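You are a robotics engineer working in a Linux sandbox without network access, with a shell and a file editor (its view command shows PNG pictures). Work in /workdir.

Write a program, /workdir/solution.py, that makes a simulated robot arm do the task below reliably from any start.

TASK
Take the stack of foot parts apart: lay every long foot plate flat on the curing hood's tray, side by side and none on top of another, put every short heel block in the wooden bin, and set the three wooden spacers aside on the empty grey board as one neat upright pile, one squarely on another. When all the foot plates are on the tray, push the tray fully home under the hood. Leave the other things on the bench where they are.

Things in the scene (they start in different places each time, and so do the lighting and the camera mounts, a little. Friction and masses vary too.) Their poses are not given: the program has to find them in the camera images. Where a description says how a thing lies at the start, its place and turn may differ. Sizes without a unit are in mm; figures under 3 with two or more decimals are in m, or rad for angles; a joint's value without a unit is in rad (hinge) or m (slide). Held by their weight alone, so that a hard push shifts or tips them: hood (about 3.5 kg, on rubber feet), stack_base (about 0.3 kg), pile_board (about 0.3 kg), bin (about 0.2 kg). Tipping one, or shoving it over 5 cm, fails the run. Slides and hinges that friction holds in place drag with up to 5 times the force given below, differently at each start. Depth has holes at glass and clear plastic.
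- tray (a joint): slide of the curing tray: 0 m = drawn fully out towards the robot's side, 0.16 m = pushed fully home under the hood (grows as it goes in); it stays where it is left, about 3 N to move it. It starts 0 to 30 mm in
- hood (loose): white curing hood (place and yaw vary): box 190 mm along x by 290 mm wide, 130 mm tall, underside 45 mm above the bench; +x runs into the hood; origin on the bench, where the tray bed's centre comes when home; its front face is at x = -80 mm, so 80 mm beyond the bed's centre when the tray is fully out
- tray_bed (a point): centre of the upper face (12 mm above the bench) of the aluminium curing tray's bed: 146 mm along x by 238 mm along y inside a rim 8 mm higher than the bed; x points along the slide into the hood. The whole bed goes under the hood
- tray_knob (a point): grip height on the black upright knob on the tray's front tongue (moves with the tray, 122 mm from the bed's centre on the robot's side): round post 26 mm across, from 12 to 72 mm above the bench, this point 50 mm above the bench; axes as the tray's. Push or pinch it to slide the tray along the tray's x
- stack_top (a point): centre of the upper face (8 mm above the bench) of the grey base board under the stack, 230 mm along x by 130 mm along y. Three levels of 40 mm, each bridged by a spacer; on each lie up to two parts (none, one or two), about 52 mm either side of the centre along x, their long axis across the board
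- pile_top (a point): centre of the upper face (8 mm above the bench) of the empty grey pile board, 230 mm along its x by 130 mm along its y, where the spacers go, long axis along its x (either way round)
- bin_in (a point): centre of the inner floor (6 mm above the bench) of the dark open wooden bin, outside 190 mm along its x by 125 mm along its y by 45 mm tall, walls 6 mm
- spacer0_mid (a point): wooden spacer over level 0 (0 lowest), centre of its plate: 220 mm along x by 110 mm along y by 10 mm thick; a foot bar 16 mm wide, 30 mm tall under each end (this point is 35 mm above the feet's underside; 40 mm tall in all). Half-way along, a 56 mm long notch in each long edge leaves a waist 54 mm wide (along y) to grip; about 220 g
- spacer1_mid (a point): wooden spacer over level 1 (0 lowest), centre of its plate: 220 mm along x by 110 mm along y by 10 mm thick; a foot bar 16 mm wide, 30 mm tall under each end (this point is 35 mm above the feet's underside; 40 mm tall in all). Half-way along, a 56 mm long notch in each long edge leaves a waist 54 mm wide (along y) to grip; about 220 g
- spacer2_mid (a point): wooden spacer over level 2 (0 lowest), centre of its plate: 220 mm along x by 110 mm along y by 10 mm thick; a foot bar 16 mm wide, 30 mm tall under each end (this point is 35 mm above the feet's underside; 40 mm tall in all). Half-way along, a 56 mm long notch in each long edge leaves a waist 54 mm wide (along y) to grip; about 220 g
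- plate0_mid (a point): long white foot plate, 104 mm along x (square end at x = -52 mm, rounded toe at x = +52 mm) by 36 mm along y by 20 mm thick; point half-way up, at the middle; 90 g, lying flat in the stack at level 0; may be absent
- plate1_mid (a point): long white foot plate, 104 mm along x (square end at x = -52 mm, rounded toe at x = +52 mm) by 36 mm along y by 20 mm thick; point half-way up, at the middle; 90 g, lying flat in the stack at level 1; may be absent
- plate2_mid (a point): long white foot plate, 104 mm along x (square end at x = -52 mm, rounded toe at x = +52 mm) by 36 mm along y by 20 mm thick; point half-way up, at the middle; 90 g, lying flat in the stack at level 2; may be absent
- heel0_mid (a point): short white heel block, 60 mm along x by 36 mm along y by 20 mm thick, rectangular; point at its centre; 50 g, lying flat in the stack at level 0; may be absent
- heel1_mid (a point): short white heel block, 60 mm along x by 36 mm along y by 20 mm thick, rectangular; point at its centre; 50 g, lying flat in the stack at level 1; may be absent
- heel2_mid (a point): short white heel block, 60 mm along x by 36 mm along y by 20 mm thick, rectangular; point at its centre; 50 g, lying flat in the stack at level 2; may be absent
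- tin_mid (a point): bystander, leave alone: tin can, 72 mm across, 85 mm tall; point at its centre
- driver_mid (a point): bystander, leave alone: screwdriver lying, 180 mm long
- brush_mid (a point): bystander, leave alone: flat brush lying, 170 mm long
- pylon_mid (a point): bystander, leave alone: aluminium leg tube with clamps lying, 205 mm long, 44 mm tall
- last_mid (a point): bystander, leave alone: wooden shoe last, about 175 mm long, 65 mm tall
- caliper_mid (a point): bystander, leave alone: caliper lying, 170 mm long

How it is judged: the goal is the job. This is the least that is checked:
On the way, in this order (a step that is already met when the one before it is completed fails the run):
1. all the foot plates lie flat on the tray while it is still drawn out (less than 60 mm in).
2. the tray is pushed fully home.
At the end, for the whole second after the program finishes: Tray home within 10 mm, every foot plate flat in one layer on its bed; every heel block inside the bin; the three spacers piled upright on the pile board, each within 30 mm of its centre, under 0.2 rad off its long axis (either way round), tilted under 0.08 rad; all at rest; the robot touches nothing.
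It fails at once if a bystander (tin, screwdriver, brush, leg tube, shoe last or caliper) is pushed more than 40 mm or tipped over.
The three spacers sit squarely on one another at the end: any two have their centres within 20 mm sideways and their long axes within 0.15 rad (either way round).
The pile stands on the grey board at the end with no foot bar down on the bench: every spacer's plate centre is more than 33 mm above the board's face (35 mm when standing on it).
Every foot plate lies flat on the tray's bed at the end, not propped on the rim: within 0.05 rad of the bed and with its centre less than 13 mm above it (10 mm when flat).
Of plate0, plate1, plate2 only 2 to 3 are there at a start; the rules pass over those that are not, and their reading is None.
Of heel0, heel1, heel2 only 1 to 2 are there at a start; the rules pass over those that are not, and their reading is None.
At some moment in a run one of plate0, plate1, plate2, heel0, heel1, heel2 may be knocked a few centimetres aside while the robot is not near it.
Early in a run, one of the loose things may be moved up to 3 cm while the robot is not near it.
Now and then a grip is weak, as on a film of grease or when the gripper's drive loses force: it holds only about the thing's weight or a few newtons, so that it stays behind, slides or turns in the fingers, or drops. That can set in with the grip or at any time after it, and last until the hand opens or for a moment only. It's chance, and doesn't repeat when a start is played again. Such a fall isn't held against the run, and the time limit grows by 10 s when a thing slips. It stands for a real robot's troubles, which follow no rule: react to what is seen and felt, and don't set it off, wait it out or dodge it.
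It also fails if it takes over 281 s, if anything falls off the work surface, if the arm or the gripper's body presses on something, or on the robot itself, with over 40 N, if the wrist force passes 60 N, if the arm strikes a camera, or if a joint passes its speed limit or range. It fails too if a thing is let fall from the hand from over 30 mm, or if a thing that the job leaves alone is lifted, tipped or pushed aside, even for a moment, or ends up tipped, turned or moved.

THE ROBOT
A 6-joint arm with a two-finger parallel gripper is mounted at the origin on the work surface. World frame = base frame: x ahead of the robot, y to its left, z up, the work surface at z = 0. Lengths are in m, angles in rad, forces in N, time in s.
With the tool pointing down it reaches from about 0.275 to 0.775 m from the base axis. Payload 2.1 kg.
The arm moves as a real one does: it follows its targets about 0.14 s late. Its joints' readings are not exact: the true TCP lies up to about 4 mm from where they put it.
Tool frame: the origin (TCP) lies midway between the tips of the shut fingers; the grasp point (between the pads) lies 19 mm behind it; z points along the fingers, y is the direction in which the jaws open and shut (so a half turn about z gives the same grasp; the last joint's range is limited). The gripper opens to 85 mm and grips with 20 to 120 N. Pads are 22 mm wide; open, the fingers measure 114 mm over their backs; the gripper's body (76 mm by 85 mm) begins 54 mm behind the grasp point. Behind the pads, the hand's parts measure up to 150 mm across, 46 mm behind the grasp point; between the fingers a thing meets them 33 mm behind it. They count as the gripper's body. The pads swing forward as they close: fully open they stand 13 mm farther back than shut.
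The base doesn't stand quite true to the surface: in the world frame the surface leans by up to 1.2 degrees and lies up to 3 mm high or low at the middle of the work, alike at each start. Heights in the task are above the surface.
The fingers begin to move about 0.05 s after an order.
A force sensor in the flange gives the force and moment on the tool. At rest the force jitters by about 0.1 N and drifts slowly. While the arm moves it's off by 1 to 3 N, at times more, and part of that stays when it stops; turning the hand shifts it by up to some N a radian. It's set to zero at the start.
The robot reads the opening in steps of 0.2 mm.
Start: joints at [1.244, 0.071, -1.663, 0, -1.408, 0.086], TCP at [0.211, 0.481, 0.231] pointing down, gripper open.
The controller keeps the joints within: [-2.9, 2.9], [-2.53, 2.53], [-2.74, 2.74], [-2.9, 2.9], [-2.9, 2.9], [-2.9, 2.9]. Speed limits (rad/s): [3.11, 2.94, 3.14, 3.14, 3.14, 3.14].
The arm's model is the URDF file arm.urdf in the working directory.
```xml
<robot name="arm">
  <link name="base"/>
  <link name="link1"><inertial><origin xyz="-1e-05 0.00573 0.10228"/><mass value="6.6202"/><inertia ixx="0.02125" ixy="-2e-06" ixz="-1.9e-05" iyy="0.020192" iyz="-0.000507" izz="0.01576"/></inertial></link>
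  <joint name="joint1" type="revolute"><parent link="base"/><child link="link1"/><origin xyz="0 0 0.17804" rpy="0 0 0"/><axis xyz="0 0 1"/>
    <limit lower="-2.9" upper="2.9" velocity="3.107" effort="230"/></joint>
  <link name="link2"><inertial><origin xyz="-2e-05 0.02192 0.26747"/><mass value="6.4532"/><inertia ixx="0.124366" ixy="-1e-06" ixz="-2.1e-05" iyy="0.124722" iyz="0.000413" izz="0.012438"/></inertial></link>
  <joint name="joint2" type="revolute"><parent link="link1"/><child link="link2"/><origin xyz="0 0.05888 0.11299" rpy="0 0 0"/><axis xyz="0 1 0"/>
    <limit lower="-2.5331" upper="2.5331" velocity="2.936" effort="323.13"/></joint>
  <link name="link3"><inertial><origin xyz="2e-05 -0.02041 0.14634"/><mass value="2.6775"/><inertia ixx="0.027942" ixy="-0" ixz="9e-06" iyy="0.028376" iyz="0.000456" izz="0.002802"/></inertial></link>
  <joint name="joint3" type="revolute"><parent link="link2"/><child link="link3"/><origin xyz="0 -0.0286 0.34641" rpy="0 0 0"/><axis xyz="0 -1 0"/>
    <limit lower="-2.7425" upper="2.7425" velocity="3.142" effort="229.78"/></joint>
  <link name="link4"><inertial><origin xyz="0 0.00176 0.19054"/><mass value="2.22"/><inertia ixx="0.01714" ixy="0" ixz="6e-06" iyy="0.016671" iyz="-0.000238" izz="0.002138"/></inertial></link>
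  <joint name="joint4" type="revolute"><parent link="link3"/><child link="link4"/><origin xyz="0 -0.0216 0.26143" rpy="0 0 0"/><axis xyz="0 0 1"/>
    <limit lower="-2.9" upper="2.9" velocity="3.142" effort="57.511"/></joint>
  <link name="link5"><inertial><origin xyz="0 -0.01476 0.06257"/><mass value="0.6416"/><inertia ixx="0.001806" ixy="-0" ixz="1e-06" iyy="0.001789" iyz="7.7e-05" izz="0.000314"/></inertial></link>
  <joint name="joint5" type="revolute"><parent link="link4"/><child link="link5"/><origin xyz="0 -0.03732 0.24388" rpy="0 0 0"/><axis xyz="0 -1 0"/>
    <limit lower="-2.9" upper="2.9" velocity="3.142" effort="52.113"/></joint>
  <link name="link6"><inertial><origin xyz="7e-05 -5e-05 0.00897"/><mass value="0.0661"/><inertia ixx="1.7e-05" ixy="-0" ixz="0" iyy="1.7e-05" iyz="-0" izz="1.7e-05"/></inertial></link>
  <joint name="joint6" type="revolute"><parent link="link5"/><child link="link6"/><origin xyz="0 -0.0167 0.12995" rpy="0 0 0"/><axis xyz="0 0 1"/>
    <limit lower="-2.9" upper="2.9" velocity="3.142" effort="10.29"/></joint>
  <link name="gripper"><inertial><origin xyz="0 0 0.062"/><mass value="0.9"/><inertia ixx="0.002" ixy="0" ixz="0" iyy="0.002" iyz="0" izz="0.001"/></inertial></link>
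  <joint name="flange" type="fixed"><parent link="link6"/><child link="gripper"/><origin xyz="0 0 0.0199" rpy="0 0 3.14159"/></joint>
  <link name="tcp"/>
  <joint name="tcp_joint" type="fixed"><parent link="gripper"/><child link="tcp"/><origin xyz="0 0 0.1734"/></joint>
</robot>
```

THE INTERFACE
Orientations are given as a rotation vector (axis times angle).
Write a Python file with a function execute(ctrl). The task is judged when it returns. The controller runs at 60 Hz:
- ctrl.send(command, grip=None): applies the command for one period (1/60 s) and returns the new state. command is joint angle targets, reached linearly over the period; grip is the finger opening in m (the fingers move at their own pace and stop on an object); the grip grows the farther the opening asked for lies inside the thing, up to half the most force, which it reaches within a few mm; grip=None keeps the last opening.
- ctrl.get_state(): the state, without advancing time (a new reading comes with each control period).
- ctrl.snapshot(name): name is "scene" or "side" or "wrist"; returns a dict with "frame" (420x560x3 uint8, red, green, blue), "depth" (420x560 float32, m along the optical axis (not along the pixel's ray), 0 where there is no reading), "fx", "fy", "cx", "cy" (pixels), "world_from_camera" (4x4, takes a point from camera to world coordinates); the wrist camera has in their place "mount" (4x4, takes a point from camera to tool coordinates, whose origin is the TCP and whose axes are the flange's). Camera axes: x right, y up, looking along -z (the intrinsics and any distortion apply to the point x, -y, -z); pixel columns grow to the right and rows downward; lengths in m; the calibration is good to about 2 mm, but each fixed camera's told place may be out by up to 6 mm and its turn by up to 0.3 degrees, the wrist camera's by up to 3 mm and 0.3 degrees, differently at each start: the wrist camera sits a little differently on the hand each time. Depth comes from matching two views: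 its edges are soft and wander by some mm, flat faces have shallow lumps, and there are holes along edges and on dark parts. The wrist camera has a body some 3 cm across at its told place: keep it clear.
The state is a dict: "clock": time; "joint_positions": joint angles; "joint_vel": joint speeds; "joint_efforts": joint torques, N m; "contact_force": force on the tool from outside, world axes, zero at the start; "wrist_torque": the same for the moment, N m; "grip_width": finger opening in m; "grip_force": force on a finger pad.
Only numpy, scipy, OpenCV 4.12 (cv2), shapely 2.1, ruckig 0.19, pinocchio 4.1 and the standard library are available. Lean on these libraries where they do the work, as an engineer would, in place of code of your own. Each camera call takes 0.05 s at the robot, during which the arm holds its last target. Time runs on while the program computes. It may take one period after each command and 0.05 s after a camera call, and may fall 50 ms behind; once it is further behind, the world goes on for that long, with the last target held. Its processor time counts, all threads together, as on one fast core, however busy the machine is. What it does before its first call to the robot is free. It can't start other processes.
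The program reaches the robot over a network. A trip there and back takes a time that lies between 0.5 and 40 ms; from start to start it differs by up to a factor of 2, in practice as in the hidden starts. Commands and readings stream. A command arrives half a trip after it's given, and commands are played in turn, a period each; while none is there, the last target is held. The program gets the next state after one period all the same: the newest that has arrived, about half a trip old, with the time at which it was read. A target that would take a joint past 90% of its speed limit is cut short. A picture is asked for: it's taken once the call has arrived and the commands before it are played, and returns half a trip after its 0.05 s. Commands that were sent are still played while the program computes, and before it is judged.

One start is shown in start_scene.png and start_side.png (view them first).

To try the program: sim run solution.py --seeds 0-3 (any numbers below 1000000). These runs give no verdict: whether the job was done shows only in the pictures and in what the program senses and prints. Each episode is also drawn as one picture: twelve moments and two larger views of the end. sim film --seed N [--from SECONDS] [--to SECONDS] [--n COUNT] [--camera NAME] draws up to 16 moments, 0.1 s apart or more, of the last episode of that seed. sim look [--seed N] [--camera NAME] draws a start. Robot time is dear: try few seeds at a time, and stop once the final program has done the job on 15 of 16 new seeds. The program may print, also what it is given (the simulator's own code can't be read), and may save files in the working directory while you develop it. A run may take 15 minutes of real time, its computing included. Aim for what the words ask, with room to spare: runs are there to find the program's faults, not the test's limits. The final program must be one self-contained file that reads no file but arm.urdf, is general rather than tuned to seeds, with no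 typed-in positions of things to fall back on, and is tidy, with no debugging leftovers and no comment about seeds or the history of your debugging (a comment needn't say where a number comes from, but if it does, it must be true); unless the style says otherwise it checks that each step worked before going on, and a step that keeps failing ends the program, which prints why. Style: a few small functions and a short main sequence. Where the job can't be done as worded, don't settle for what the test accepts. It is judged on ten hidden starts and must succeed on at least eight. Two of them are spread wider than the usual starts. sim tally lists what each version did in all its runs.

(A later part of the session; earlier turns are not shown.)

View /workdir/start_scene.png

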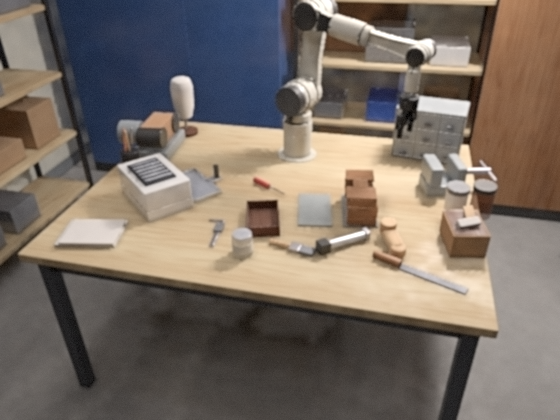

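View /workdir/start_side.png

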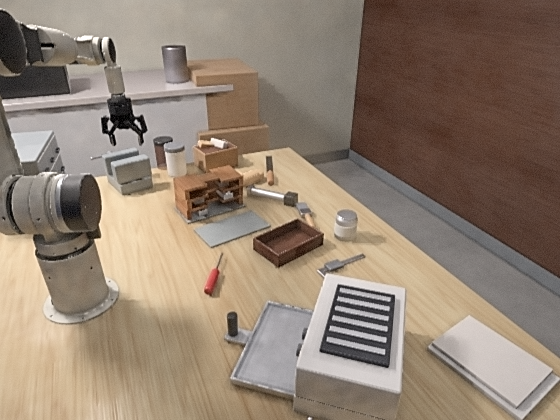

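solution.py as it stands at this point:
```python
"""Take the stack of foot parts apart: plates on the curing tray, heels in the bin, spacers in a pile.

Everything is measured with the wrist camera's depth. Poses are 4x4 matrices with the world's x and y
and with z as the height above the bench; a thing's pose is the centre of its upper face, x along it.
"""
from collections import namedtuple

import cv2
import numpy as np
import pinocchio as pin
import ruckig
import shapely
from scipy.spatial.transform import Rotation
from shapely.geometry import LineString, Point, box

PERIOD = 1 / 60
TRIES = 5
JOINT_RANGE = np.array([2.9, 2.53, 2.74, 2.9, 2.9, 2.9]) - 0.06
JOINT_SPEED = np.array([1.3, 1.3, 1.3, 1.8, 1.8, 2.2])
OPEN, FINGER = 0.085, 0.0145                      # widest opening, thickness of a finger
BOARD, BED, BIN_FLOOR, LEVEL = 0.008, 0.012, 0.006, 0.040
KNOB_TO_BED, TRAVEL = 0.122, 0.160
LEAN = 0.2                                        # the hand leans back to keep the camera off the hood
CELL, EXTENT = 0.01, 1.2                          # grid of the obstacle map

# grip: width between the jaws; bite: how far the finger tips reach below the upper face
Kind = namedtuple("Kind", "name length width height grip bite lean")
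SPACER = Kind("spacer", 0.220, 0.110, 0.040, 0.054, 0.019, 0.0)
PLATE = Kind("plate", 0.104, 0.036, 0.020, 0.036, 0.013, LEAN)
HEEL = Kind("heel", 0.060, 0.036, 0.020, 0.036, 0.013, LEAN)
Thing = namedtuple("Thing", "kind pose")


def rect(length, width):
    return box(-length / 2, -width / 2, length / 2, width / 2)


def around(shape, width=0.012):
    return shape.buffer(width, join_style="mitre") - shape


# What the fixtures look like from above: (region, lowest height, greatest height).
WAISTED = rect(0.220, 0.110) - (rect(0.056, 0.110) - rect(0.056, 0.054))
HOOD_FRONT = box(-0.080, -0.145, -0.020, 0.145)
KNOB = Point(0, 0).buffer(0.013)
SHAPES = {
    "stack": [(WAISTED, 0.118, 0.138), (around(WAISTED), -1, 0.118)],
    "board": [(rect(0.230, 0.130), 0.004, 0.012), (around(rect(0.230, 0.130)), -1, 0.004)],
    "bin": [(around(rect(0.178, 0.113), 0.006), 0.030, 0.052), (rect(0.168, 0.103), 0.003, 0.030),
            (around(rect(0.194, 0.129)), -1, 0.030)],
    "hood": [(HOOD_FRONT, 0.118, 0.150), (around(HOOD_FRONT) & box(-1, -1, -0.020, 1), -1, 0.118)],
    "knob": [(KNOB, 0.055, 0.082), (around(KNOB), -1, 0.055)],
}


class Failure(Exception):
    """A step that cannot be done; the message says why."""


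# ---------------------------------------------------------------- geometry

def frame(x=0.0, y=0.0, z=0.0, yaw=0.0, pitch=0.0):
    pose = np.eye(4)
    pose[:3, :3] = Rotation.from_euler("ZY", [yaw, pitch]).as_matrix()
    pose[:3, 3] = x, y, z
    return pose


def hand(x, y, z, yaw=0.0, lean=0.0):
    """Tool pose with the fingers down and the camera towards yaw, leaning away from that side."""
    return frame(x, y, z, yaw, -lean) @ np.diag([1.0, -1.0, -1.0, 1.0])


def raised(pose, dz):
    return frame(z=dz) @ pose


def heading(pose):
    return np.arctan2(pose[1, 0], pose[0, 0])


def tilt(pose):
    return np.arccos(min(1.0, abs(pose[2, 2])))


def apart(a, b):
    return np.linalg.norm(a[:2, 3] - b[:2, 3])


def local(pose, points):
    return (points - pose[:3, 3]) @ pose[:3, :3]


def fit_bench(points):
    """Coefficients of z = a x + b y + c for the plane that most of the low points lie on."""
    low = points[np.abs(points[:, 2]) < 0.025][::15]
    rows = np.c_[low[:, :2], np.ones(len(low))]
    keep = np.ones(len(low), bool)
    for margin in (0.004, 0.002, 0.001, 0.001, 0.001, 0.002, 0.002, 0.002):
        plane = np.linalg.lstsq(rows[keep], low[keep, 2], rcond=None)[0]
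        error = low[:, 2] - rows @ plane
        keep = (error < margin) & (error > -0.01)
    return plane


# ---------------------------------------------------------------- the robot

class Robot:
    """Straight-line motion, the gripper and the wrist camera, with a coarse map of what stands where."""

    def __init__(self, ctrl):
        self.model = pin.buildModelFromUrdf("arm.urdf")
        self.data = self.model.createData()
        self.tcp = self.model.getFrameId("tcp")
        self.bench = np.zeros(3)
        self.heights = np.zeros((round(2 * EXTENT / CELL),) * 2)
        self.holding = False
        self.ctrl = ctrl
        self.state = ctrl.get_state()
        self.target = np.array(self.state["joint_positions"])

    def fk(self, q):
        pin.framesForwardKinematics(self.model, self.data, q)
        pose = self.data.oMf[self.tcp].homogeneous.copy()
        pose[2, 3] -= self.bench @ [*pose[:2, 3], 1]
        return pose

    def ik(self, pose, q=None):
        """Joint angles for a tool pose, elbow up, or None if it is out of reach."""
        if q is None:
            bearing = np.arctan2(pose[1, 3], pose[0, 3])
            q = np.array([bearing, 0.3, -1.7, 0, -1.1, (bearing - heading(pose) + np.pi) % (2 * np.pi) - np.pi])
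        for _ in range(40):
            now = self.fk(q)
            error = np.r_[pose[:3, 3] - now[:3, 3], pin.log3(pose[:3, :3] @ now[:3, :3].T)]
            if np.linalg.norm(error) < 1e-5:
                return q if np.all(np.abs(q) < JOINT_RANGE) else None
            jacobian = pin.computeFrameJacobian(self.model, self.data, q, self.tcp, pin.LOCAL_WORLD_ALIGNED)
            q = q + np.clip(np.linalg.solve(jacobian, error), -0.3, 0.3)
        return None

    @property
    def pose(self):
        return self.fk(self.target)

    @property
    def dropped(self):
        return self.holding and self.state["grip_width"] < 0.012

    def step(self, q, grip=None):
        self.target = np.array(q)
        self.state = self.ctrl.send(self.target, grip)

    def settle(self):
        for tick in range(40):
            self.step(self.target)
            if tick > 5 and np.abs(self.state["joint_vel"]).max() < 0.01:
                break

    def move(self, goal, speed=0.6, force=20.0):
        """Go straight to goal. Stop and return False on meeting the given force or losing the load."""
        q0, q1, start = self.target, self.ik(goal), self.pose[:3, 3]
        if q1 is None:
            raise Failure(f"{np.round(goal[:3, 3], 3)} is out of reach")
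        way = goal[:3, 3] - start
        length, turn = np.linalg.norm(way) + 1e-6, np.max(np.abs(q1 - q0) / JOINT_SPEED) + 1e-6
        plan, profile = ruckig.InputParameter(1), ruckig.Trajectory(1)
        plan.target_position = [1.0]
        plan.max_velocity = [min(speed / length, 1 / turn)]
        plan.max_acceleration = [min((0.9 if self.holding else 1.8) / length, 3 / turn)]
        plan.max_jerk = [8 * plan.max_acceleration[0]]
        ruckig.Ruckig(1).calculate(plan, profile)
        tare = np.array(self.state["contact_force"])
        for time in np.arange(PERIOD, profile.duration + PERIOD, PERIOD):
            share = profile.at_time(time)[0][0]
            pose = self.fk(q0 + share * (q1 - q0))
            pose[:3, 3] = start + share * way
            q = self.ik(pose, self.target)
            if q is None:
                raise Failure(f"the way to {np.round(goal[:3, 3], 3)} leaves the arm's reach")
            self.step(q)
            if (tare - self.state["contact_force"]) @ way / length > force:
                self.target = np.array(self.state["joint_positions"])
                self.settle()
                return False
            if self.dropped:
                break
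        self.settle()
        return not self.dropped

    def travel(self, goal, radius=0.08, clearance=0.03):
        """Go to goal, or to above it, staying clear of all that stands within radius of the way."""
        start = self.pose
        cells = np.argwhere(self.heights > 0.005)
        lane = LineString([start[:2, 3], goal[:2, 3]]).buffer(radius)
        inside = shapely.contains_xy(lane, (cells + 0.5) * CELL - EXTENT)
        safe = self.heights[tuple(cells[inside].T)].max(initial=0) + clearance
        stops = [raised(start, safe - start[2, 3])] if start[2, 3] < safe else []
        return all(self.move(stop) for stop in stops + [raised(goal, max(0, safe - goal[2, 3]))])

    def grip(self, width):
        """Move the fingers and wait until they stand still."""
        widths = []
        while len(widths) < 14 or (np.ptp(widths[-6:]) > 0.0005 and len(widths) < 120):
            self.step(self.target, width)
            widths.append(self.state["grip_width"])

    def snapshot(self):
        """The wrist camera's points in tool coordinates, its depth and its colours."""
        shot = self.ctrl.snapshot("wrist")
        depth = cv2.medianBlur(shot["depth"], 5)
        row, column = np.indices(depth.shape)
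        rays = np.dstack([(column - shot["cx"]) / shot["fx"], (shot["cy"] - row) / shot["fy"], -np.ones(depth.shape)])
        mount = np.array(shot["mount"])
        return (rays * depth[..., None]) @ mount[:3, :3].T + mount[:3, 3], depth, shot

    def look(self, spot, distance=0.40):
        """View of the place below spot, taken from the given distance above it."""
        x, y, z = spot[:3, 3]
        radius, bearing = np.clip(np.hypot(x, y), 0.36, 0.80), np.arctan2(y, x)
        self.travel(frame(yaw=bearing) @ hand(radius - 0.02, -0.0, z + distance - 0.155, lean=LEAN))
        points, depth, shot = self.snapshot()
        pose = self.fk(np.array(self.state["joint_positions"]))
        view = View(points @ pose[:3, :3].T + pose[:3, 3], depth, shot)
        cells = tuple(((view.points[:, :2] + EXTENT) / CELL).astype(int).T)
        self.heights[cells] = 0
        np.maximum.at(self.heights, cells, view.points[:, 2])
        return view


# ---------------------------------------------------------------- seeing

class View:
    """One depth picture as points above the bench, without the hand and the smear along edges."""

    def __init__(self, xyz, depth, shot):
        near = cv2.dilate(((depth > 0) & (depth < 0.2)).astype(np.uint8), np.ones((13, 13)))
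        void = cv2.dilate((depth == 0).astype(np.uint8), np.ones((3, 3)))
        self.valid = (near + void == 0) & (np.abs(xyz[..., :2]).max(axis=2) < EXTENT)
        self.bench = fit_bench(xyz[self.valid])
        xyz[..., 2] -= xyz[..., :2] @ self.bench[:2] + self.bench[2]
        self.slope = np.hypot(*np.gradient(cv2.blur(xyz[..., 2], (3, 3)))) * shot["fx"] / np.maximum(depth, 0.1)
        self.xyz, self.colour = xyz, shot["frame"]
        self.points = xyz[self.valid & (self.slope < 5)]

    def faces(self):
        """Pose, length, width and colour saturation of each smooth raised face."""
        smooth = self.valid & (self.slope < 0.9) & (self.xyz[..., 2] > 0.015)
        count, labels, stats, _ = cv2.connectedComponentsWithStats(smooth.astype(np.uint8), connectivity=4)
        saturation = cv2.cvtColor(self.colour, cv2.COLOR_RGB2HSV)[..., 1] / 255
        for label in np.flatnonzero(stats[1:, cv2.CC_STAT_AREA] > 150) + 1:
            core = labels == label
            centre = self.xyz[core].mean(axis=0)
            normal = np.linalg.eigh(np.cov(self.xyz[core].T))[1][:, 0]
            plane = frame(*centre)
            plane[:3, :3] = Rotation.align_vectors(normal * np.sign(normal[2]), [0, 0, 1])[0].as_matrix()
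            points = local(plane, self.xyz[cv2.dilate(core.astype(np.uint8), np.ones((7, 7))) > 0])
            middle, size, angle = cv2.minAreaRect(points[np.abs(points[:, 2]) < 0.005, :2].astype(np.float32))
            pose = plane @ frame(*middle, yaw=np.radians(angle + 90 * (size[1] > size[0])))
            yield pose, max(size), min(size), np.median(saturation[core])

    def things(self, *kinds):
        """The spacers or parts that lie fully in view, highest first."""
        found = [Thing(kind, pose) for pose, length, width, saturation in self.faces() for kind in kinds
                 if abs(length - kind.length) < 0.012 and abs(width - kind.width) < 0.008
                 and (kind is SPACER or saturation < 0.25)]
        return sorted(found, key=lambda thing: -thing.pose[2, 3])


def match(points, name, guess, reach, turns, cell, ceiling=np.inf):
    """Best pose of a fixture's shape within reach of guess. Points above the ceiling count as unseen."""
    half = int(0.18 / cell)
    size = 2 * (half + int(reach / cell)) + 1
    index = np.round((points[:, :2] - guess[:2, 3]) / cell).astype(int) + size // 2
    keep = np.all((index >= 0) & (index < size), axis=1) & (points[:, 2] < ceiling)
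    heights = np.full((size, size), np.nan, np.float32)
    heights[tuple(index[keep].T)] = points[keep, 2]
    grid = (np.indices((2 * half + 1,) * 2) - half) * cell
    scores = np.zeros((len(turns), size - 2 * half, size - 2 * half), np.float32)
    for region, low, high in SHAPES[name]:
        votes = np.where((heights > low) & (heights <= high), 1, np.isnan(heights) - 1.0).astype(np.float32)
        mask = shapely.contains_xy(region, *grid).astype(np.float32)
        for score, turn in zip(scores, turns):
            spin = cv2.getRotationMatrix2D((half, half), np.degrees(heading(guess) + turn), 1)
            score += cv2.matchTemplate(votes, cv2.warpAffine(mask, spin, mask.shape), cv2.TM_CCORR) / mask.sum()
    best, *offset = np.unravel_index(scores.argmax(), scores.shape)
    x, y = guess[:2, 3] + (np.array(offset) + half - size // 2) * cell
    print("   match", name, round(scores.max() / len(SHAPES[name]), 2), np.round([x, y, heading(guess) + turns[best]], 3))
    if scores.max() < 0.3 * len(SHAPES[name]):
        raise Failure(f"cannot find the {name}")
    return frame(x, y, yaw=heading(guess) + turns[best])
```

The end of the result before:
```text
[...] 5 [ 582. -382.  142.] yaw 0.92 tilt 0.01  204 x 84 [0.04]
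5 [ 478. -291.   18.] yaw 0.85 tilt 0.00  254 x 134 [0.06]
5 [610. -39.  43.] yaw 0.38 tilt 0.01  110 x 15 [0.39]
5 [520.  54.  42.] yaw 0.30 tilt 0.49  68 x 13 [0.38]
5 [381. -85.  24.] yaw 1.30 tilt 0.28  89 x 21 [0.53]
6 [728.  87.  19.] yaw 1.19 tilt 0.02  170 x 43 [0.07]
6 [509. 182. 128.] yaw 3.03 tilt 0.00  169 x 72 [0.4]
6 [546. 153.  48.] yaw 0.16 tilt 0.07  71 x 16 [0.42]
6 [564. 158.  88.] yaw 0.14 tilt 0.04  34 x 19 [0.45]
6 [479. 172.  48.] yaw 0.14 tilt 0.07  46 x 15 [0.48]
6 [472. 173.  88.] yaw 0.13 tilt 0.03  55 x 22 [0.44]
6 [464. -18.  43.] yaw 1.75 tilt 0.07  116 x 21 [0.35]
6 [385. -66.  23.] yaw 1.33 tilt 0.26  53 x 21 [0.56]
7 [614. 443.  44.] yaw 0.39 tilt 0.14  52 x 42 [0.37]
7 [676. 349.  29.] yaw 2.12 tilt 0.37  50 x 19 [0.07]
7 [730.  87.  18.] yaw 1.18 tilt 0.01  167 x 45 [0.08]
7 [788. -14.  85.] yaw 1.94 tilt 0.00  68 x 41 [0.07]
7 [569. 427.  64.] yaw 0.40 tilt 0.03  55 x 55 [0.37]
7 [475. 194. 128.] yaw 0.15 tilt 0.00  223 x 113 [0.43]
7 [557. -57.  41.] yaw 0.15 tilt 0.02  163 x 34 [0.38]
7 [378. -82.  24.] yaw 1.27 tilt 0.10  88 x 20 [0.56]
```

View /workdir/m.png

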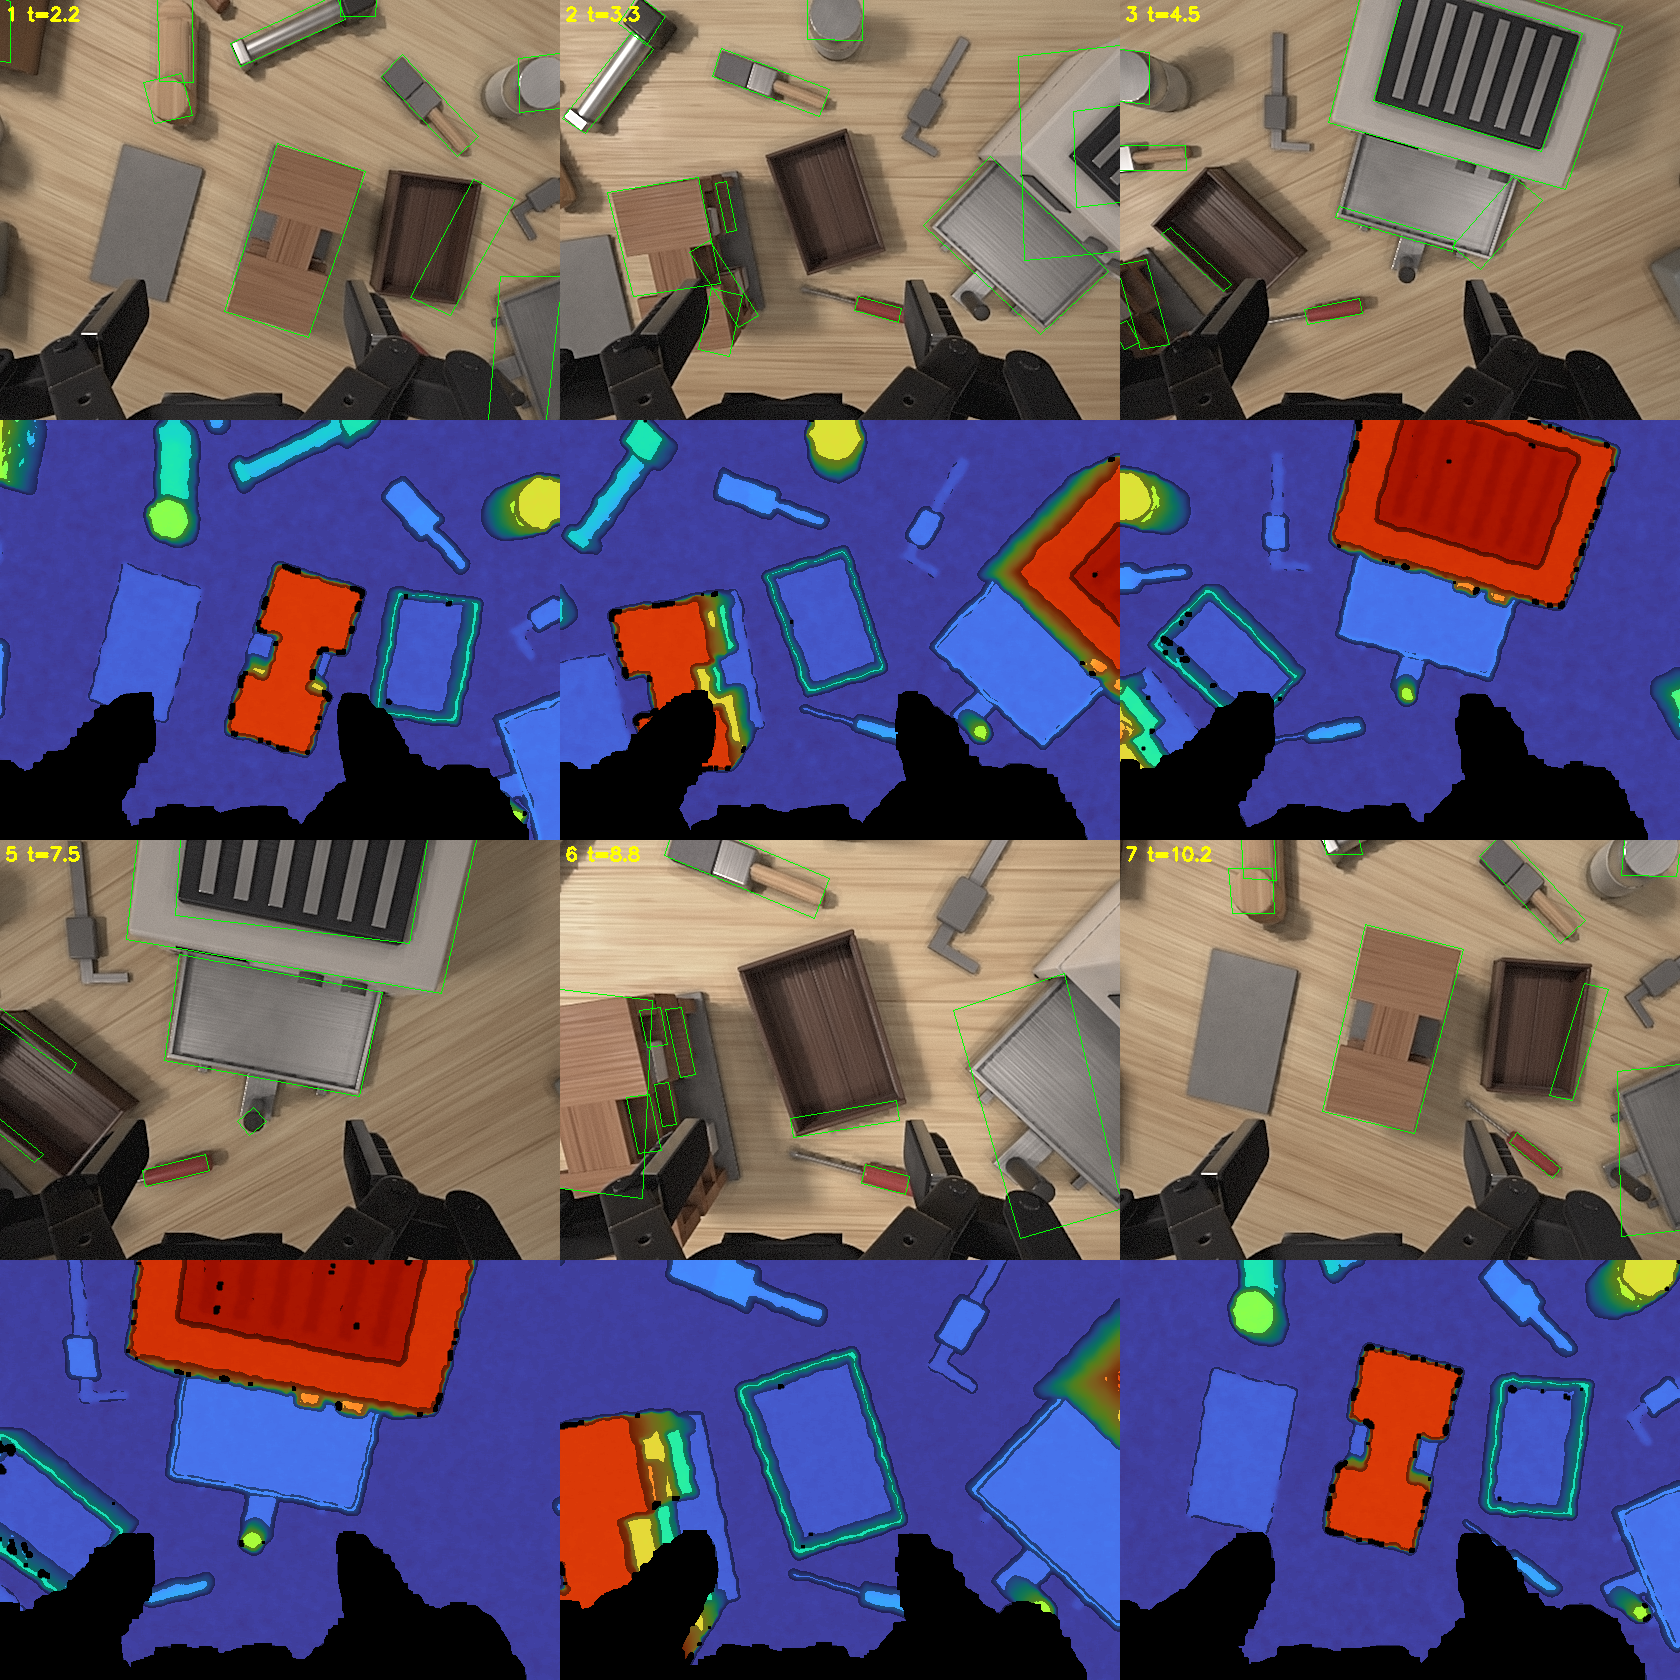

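```bash
cd /workdir; python3 - <<'E'
s=open('solution.py').read()
s=s.replace('''# grip: width between the jaws; bite: how far the finger tips reach below the upper face
Kind = namedtuple("Kind", "name length width height grip bite lean")
SPACER = Kind("spacer", 0.220, 0.110, 0.040, 0.054, 0.019, 0.0)
PLATE = Kind("plate", 0.104, 0.036, 0.020, 0.036, 0.013, LEAN)
HEEL = Kind("heel", 0.060, 0.036, 0.020, 0.036, 0.013, LEAN)
''','''# grip: width between the jaws; bites: how far the finger tips may go below the upper face, best first;
# shifts: where along its length the thing may be held, best first
Kind = namedtuple("Kind", "name length width height grip bites shifts lean")
SPACER = Kind("spacer", 0.220, 0.110, 0.040, 0.054, (0.028, 0.018), (0,), 0.0)
PLATE = Kind("plate", 0.104, 0.036, 0.020, 0.036, (0.014, 0.009), (0, 0.015, -0.015, 0.03, -0.03), LEAN)
HEEL = Kind("heel", 0.060, 0.036, 0.020, 0.036, (0.014, 0.009), (0, 0.015, -0.015), LEAN)
''')
s=s.replace('''        self.holding = False
        self.ctrl''','''        self.holding, self.last_held = False, None
        self.ctrl''')
s=s.replace('''        self.state = self.ctrl.send(self.target, grip)
''','''        self.state = self.ctrl.send(self.target, grip)
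        if self.holding and not self.dropped:
            self.last_held = self.state["joint_positions"]
''')
s=s.replace('''                self.target = np.array(self.state["joint_positions"])
                self.settle()
                return False
            if self.dropped:
                break
''','''                self.target = np.array(self.state["joint_positions"])
                self.move(frame(*(-0.001 * way / length)) @ self.pose, force=np.inf)
                return False
''')
s=s.replace("def travel(self, goal, radius=0.08, clearance=0.03):","def travel(self, goal, radius=0.08, clearance=0.03, speed=0.6):")
s=s.replace("self.move(stop) for","self.move(stop, speed) for")
s=s.replace('''        self.travel(frame(yaw=bearing) @ hand(radius - 0.02, -0.0, z + distance - 0.155, lean=LEAN))
''','''        self.step(self.target, OPEN)
        self.travel(frame(yaw=bearing) @ hand(radius - 0.02, 0, z + distance - 0.155, lean=LEAN))
''')
s=s.replace('''            core = labels == label
''','''            core = labels == label
            wider = cv2.dilate(core.astype(np.uint8), np.ones((7, 7))) > 0
            if np.any(wider & self.cut):
                continue
''')
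s=s.replace("self.xyz[cv2.dilate(core.astype(np.uint8), np.ones((7, 7))) > 0])","self.xyz[wider])")
s=s.replace('''        self.bench = fit_bench(xyz[self.valid])
''','''        self.cut = np.pad(near[1:-1, 1:-1] > 0, 1, constant_values=True)
        self.bench = fit_bench(xyz[self.valid])
''')
s+='''

# ---------------------------------------------------------------- handling

def outward(pose):
    """The pose, or the same turned by half a turn, whichever points away from the robot."""
    return pose if pose[:2, 0] @ pose[:2, 3] > 0 else pose @ frame(yaw=np.pi)


def in_the_way(points, tool, opening):
    """How many of the points the hand would sweep on its way down to the tool pose."""
    x, y, z = local(tool, points).T
    fingers = (z < 0.002) & (np.abs(x) < 0.013) & (np.abs(np.abs(y) - (opening + FINGER) / 2) < FINGER / 2 + 0.002)
    links = (z < -0.033) & (np.abs(x) < 0.022) & (np.abs(y) < opening / 2 + 0.035)
    body = (z < -0.055) & (np.abs(x) < 0.045) & (np.abs(y) < 0.080)
    camera = (z < -0.110) & (np.abs(x - 0.060) < 0.055) & (np.abs(y) < 0.050)
    return np.count_nonzero(fingers | links | body | camera)


def choose_grasp(robot, thing, view):
    """The thing's pose, the tool's pose relative to it and the opening, for the least obstructed grasp."""
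    kind, pose = thing.kind, outward(thing.pose)
    points = view.points[np.linalg.norm(view.points[:, :2] - pose[:2, 3], axis=1) < 0.16]
    options = [(side, hand(shift, 0, -bite, lean=kind.lean), kind.grip + room)
               for bite in kind.bites for shift in kind.shifts for room in (0.024, 0.012)
               for side in (pose, pose @ frame(yaw=np.pi))]
    options = [option for option in options if robot.ik(option[0] @ option[1]) is not None]
    if not options:
        raise Failure(f"the {kind.name} lies out of reach")
    costs = [max(15, in_the_way(points, side @ grasp, opening)) for side, grasp, opening in options]
    print("   grasp", np.argmin(costs), costs[:8])
    return options[np.argmin(costs)]


def pick(robot, thing, view):
    """Close the fingers on the thing. Returns the tool's pose relative to it, or None without a firm hold."""
    pose, grasp, opening = choose_grasp(robot, thing, view)
    above = pose @ raised(grasp, 0.008 - grasp[2, 3])
    robot.step(robot.target, opening)
    if robot.travel(above) and robot.move(above, 0.3) and robot.move(pose @ grasp, 0.03, force=8):
        robot.grip(0)
        print("   gripped", robot.state["grip_width"], robot.state["grip_force"])
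        if abs(robot.state["grip_width"] - thing.kind.grip) < 0.005 and robot.state["grip_force"] > 10:
            robot.holding = True
            return grasp
    let_go(robot, opening)
    return None


def let_go(robot, opening):
    robot.holding = False
    robot.grip(opening)
    robot.move(raised(robot.pose, 0.04))


def hold_now(robot, kind, grasp):
    """The grasp as the camera sees it, since a weakly held thing slides and turns between the pads."""
    points, depth, _ = robot.snapshot()
    x, y, z = local(np.linalg.inv(grasp), points[depth > 0]).T
    strip = (np.abs(y) < 0.010) & (np.abs(x - 0.01) < 0.018) & (np.abs(z + 0.005) < 0.025)
    if np.count_nonzero(strip) < 200:
        print("   hold: no view")
        return grasp
    slope, sunk = np.polyfit(x[strip], z[strip], 1)
    print("   hold", np.count_nonzero(strip), round(slope, 3), round(sunk, 4))
    if abs(slope) < 0.04 and abs(sunk) < 0.004:
        return grasp
    return np.linalg.inv(frame(z=sunk, pitch=-np.arctan(slope))) @ grasp


def place(robot, kind, grasp, goal):
    """Carry the held thing to goal and set it down there. Returns False if it was lost on the way."""
    radius = np.hypot(kind.length, kind.width) / 2 + 0.025
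    if robot.travel(goal @ grasp, radius, kind.height + grasp[2, 3] + 0.015, 0.3):
        grasp = hold_now(robot, kind, grasp)
        if robot.move(raised(goal @ grasp, 0.016), 0.2, force=8):
            touched = not robot.move(raised(goal @ grasp, 0.0005), 0.02, force=4)
            print("   down", touched, round(robot.pose[2, 3] - (goal @ grasp)[2, 3], 4))
    lost = robot.dropped
    let_go(robot, kind.grip + 0.012)
    return not lost


# ---------------------------------------------------------------- the job

class Job:
    """Where the fixtures stand and how far the work has come."""

    def __init__(self, robot):
        self.robot, self.piled = robot, 0
        self.arc = [frame(yaw=bearing) @ frame(0.58, 0, 0.15) for bearing in np.linspace(0.9, -0.9, 5)]
        views = [robot.look(spot) for spot in self.arc]
        below = np.array([[*spot[:2, 3], 1] for spot in self.arc])
        robot.bench = np.linalg.lstsq(below, [view.bench @ row for view, row in zip(views, below)], rcond=None)[0]
        points = np.vstack([view.points for view in views])
        self.at = {name: match(points, name, frame(0.4), 0.7, np.arange(-np.pi / 2, np.pi / 2, 0.08), 0.005)
                   for name in ("stack", "board", "bin")}
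        self.at["hood"] = match(points, "hood", frame(0.4), 0.7, np.arange(-np.pi, np.pi, 0.08), 0.005)
        self.pile = None

    def refine(self, view, name, ceiling=np.inf):
        self.at[name] = outward(match(view.points, name, self.at[name], 0.045, np.arange(-0.2, 0.201, 0.01),
                                      0.002, ceiling))
        return self.at[name]

    def see_tray(self):
        view = self.robot.look(self.at["hood"] @ frame(-0.15, 0, 0.05))
        hood = self.refine(view, "hood")
        self.knob = match(view.points, "knob", hood @ frame(-KNOB_TO_BED - TRAVEL / 2), 0.1, [0], 0.002)
        self.bed = self.knob @ frame(KNOB_TO_BED, 0, BED)
        self.tray_in = TRAVEL + local(hood, self.bed[:3, 3])[0]
        print("   tray in", round(self.tray_in, 4), np.round(local(hood, self.bed[:3, 3])[1], 4))
        return view

    def see_bin(self):
        view = self.robot.look(self.at["bin"])
        self.refine(view, "bin")
        return view

    def see_pile(self):
        """Find the face that takes the next spacer, and count a spacer that lies squarely on it."""
        view = self.robot.look(raised(self.at["board"], BOARD + LEVEL * self.piled))
        if self.piled == 0:
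            self.pile = raised(self.refine(view, "board", 2 * BOARD), BOARD)
        for spacer in view.things(SPACER):
            x, y, z = local(self.pile, spacer.pose[:3, 3])
            square = abs(np.sin(heading(spacer.pose) - heading(self.pile))) < 0.06
            print("   pile", np.round([x, y, z], 4), round(np.sin(heading(spacer.pose) - heading(self.pile)), 3), round(tilt(spacer.pose), 3))
            on_top = abs(z - LEVEL) < 0.004 and np.hypot(x, y) < 0.010 and square and tilt(spacer.pose) < 0.03
            if on_top or (self.piled and abs(z) < 0.006 and np.hypot(x, y) < 0.06):
                self.piled += on_top
                self.pile = outward(frame(*spacer.pose[:2, 3], BOARD + LEVEL * self.piled, heading(spacer.pose)))
        return view

    def see_home(self, kind):
        return {SPACER: self.see_pile, PLATE: self.see_tray, HEEL: self.see_bin}[kind]()

    def is_home(self, thing):
        if thing.kind is SPACER:
            return self.piled > 0 and apart(thing.pose, self.pile) < 0.05 and thing.pose[2, 3] < self.pile[2, 3] + 0.01
        if thing.kind is HEEL:
            return np.all(np.abs(local(self.at["bin"], thing.pose[:3, 3])) < [0.085, 0.052, 0.05])
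        x, y, z = local(self.bed, thing.pose[:3, 3])
        return abs(x) < 0.07 and abs(y) < 0.11 and abs(z - PLATE.height) < 0.003 and tilt(thing.pose) < 0.04

    def to_do(self, view):
        """The things in view that have yet to be moved and that nothing lies on, parts first."""
        things = view.things(PLATE, HEEL) + view.things(SPACER)
        return [thing for thing in things if not self.is_home(thing)
                and is_free(view, thing.pose, thing.kind.length - 0.02, thing.kind.width - 0.016, 0.008)]

    def room_for(self, kind, view):
        """Pose in which to set down the next thing of a kind, given a view of its home."""
        if kind is SPACER:
            return raised(self.pile, LEVEL)
        if kind is PLATE:
            spots = [self.bed @ frame(-0.004, y) for y in (-0.068, 0, 0.068, *np.arange(-0.095, 0.096, 0.005))]
        else:
            spots = [self.at["bin"] @ frame(x, y, BIN_FLOOR) for y in (0, 0.03, -0.03) for x in (-0.04, 0.04, 0)]
        for beside, drop in ((FINGER + 0.010, 0), (0.003, 0.016)):
            for spot in spots:
                if is_free(view, spot, kind.length + 0.006, kind.width + 2 * beside, 0.013):
                    return raised(spot, kind.height + drop)
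        raise Failure(f"no room for the {kind.name}")


def is_free(view, pose, length, width, height):
    """Whether nothing rises more than height above a rectangle at pose."""
    x, y, z = local(pose, view.points).T
    return np.count_nonzero((np.abs(x) < length / 2) & (np.abs(y) < width / 2) & (z > height)) < 15


def transfer(job, thing):
    """One try at taking a thing to its home. Returns a view of where it ended up."""
    robot, kind = job.robot, thing.kind
    print(f"{robot.state['clock']:.0f} s: {kind.name} at {np.round(thing.pose[:3, 3], 3)} tilt {tilt(thing.pose):.2f}")
    goal = job.room_for(kind, job.see_home(kind))
    view = robot.look(thing.pose)
    same = [other for other in job.to_do(view) if other.kind is kind]
    if not same:
        return view
    grasp = pick(robot, min(same, key=lambda other: apart(other.pose, thing.pose)), view)
    if grasp is None:
        print("  no firm hold")
        return robot.look(thing.pose)
    if not place(robot, kind, grasp, goal):
        print("  lost on the way")
        return robot.look(frame(*robot.fk(robot.last_held)[:2, 3], 0.08))
    return job.see_home(kind)


def clear_stack(job):
    """Move whatever is not yet home, until a look all round shows nothing left."""
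    things = []
    for _ in range(20):
        for spot in [raised(job.at["stack"], BOARD + LEVEL * (3 - job.piled)), *job.arc]:
            things = things or job.to_do(job.robot.look(spot))
        if not things:
            return
        things = job.to_do(transfer(job, things[0]))
    raise Failure("too many tries")


def slide_tray(job, goal):
    """Press on the knob with shut fingers until the tray stands goal metres in."""
    robot = job.robot
    for _ in range(TRIES):
        job.see_tray()
        way = goal - job.tray_in
        if abs(way) < 0.005:
            return
        side = np.sign(way)
        touch = job.knob @ hand(-side * 0.024, 0, 0.040)
        along = lambda distance: touch @ frame(side * distance)
        robot.step(robot.target, 0)
        if robot.travel(along(-0.008)) and robot.move(along(-0.008), 0.15, force=8):
            tare = robot.state["contact_force"]
            a = robot.move(along(0.004), 0.015, force=22)
            print(robot.state["contact_force"] - tare)
            b = abs(way) < 0.02 or robot.move(along(abs(way) - 0.008), 0.05, force=22)
            print(robot.state["contact_force"] - tare)
            c = robot.move(along(abs(way) + 0.004), 0.008, force=12)
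            print("   slide", a, b, c, local(touch, robot.pose[:3, 3]), way)
            robot.move(robot.pose @ frame(-side * 0.006), 0.05)
        robot.move(raised(robot.pose, 0.06))
    raise Failure(f"the tray stays {job.tray_in * 1000:.0f} mm in")


def execute(ctrl):
    try:
        job = Job(Robot(ctrl))
        slide_tray(job, 0)
        clear_stack(job)
        slide_tray(job, TRAVEL)
        print("done")
    except Failure as failure:
        print("stopped:", failure)
'''
open('solution.py','w').write(s)
E
cat > dev/wrap.py <<'E'

_execute=execute
def execute(ctrl):
    ctrl=Rec(ctrl)
    try: _execute(ctrl)
    finally: ctrl.save()
E
cat > dev/go.sh <<'E'
cd /workdir; cat solution.py dev/rec.py dev/wrap.py > dev/t.py; sim run dev/t.py --seeds $1
E
time sh dev/go.sh 2
```

```text
seed 2: stopped at 163.53 s: the program stopped with an error, or used up its computing time (163.53 s, 3.38 s of it while the program computed)
  peaks (forces smoothed over 0.04 s; joint_speed as a share of its limit): {'wrist_N': 22.15, 'joint_speed': 0.68}
  printed:
    Traceback (most recent call last):
      File "/workdir/dev/t.py", line 552, in execute
        finally: ctrl.save()
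                 ~~~~~~~~~^^
      File "/workdir/dev/t.py", line 546, in save
        pickle.dump((s.shots,s.log),open(n,'wb')); print('saved',n)
        ~~~~~~~~~~~^^^^^^^^^^^^^^^^^^^^^^^^^^^^^^
    OSError: [Errno 27] File too large
       match stack 0.73 [0.475 0.2   0.189]
       match board 0.93 [0.375 0.405 0.109]
       match bin 0.8 [0.555 0.005 0.349]
       match hood 0.72 [ 0.585 -0.39  -0.742]
       match hood 0.7 [ 0.589 -0.386 -0.732]
       match knob 0.67 [ 0.401 -0.219 -0.732]
       tray in 0.0303 -0.0016
    [ 6.67038264 -8.71275599 -7.30941997]
    [ 5.7902585  -9.56283853 -8.80763977]
       slide True True True [-3.43458470e-02  2.02219332e-10 -3.74013099e-08] -0.030345989125791784
       match hood 0.69 [ 0.585 -0.386 -0.722]
       match knob 0.69 [ 0.377 -0.201 -0.722]
       tray in 0.0036 0.002
    18 s: spacer at [0.476 0.194 0.128] tilt 0.00
       match board 0.95 [0.373 0.403 0.149]
       grasp 0 [15, 15, 15, 15, 15, 15, 15, 15]
       gripped 0.052899 61.21603488922119
       hold 4203 0.002 -0.0007
       down False 0.0005
       match board 0.45 [0.381 0.405 0.149]
       pile [-0.0078 -0.0022  0.0398] -0.016 0.001
    32 s: plate at [0.529 0.199 0.108] tilt 0.00
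       match hood 0.7 [ 0.585 -0.386 -0.732]
       match knob 0.68 [ 0.377 -0.199 -0.732]
       tray in 0.0021 -0.0001
       grasp 0 [15, 15, 15, 15, 15, 15, 15, 15]
       gripped 0.034579 59.74335014820099
      lost on the way
    43 s: plate at [0.526 0.2   0.108] tilt 0.00
       match hood 0.7 [ 0.585 -0.386 -0.722]
       match knob 0.68 [ 0.377 -0.199 -0.722]
       tray in 0.0023 0.0035
       grasp 0 [15, 15, 15, 15, 15, 15, 15, 15]
       gripped 0.034579 59.5258891582489
       hold 3842 -0.01 -0.0006
       down False 0.0005
       match hood 0.7 [ 0.585 -0.386 -0.732]
       match knob 0.67 [ 0.377 -0.199 -0.732]
       tray in 0.0021 -0.0001
    60 s: spacer at [0.478 0.191 0.088] tilt 0.00
       pile [-0.0005 -0.0002 -0.0002] 0.001 0.0
       grasp 4 [np.int64(53), np.int64(53), np.int64(45), np.int64(45), 15, 15, 15, 15]
       gripped 0.052441 61.97823643684387
       hold 3716 0.003 -0.0009
       down False 0.0005
       pile [ 0.     -0.0018  0.0398] 0.008 0.0
    72 s: heel at [0.496 0.237 0.068] tilt 0.00
       match bin 0.7 [0.553 0.005 0.319]
       grasp 0 [15, 15, 15, 15, 15, 15, 15, 15]
       gripped 0.034579 59.00187134742737
       hold 3843 -0.032 -0.0005
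       down False 0.0005
       match bin 0.69 [0.553 0.005 0.319]
    87 s: plate at [0.425 0.182 0.068] tilt 0.01
       match hood 0.7 [ 0.585 -0.386 -0.722]
       match knob 0.68 [ 0.375 -0.199 -0.722]
       tray in 0.0008 0.0022
       grasp 0 [15, 15, 15, 15, 15, 15, 15, 15]
       gripped 0.03435 58.85663330554962
      lost on the way
    98 s: plate at [0.424 0.181 0.068] tilt 0.00
       match hood 0.69 [ 0.585 -0.384 -0.732]
       match knob 0.66 [ 0.377 -0.199 -0.732]
       tray in 0.0034 -0.0015
       grasp 0 [15, 15, 15, 15, 15, 15, 15, 15]
       gripped 0.034579 58.73231649398804
       hold 3777 -0.008 -0.0014
       down False 0.0005
       match hood 0.7 [ 0.585 -0.386 -0.732]
       match knob 0.72 [ 0.377 -0.199 -0.732]
       tray in 0.0021 -0.0001
    115 s: spacer at [0.476 0.193 0.048] tilt 0.00
       pile [ 0.0003  0.     -0.0002] -0.003 0.0
       grasp 0 [15, 15, 15, 15, 15, 15, 15, 15]
       gripped 0.052899 61.14883303642273
       hold 4197 0.004 -0.0008
       down False 0.0005
       pile [ 0.001  -0.0015  0.0398] 0.001 0.001
    128 s: plate at [0.424 0.186 0.028] tilt 0.00
       match hood 0.7 [ 0.585 -0.386 -0.732]
       match knob 0.69 [ 0.377 -0.199 -0.732]
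       tray in 0.0021 -0.0001
       grasp 0 [15, 15, 15, 15, 15, 15, 15, 15]
       gripped 0.03435 59.05268132686615
       hold 3781 -0.01 -0.0013
       down False 0.0005
       match hood 0.7 [ 0.585 -0.386 -0.732]
       match knob 0.69 [ 0.377 -0.199 -0.732]
       tray in 0.0021 -0.0001
       match hood 0.7 [ 0.585 -0.386 -0.722]
       match knob 0.71 [ 0.377 -0.199 -0.722]
       tray in 0.0023 0.0035
    [-7.85947402  7.95160047  8.27127931]
    [-9.97198717  4.91443613  9.46896569]
       slide True True True [1.61713043e-01 2.65788470e-10 4.73279050e-08] 0.1577136427337043
       match hood 0.7 [ 0.585 -0.386 -0.732]
       match knob 0.71 [ 0.495 -0.305 -0.732]
       tray in 0.1607 -0.0001
    done
seed 2 drawn, picture: /workdir/pics/film_4_2.png
1 run

real	3m16.749s
user	0m0.043s
sys	0m0.008s
```

View /workdir/pics/film_4_2.png

```bash
cd /workdir; ls -la data; sim film --seed 2 --from 39 --to 42.5 --n 12 --camera wrist
```

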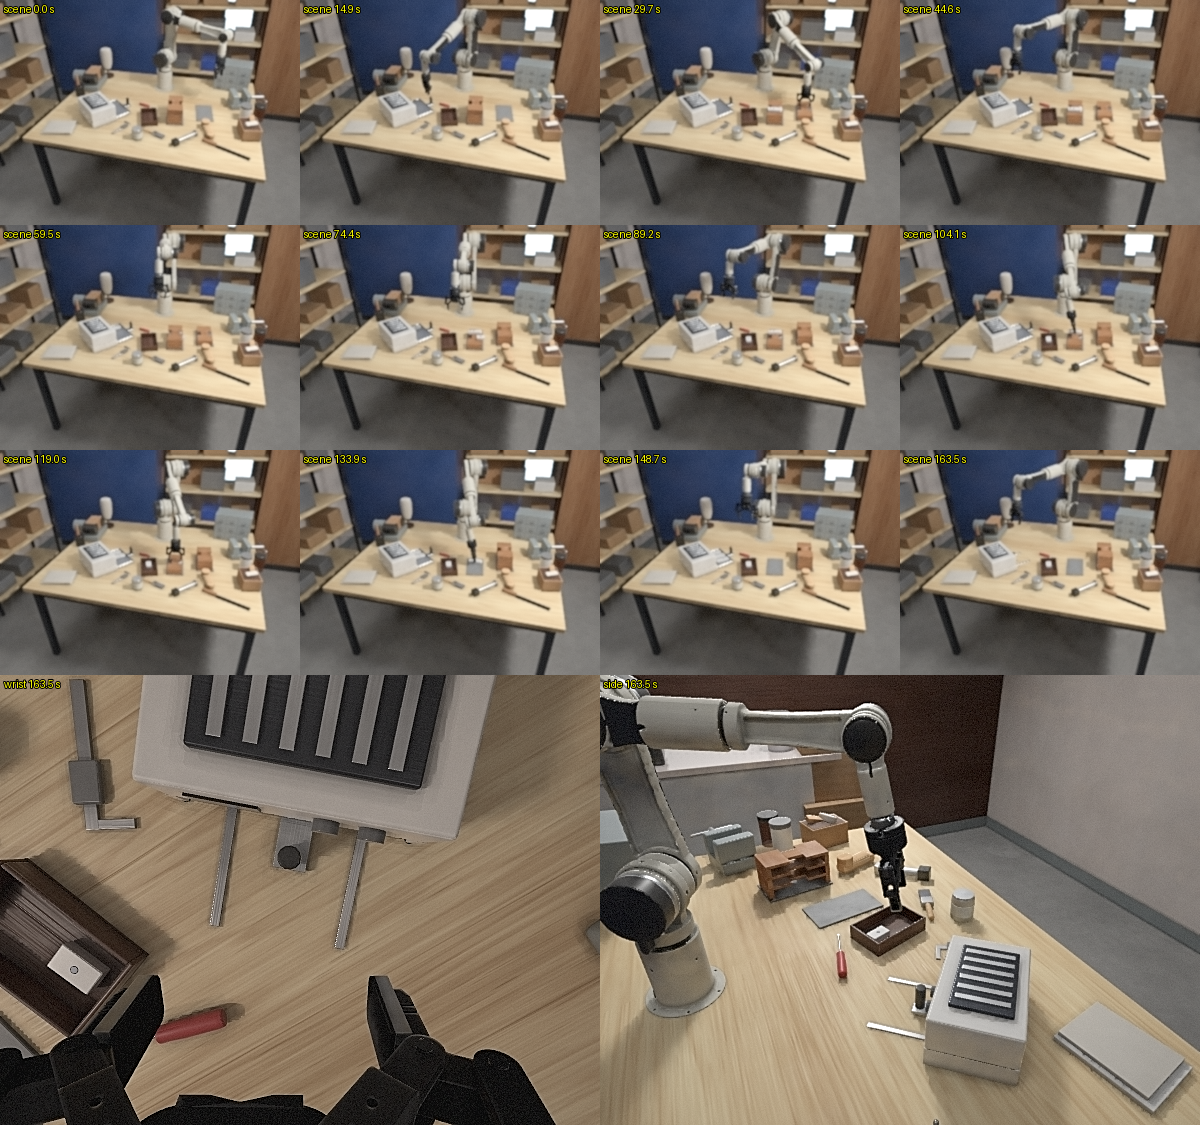

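```text
total 111396
drwxr-xr-x 2 agent agent     4096 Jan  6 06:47 .
drwxr-xr-x 5 agent agent     4096 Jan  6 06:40 ..
-rw-r--r-- 1 agent agent 16473015 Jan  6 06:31 cap0.pkl
-rw-r--r-- 1 agent agent 15229798 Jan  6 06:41 run_2176744.pkl
-rw-r--r-- 1 agent agent 15244368 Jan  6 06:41 run_2176751.pkl
-rw-r--r-- 1 agent agent 67108864 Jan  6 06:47 run_2180543.pkl
picture: /workdir/pics/part_0_2.png
```

View /workdir/pics/part_0_2.png

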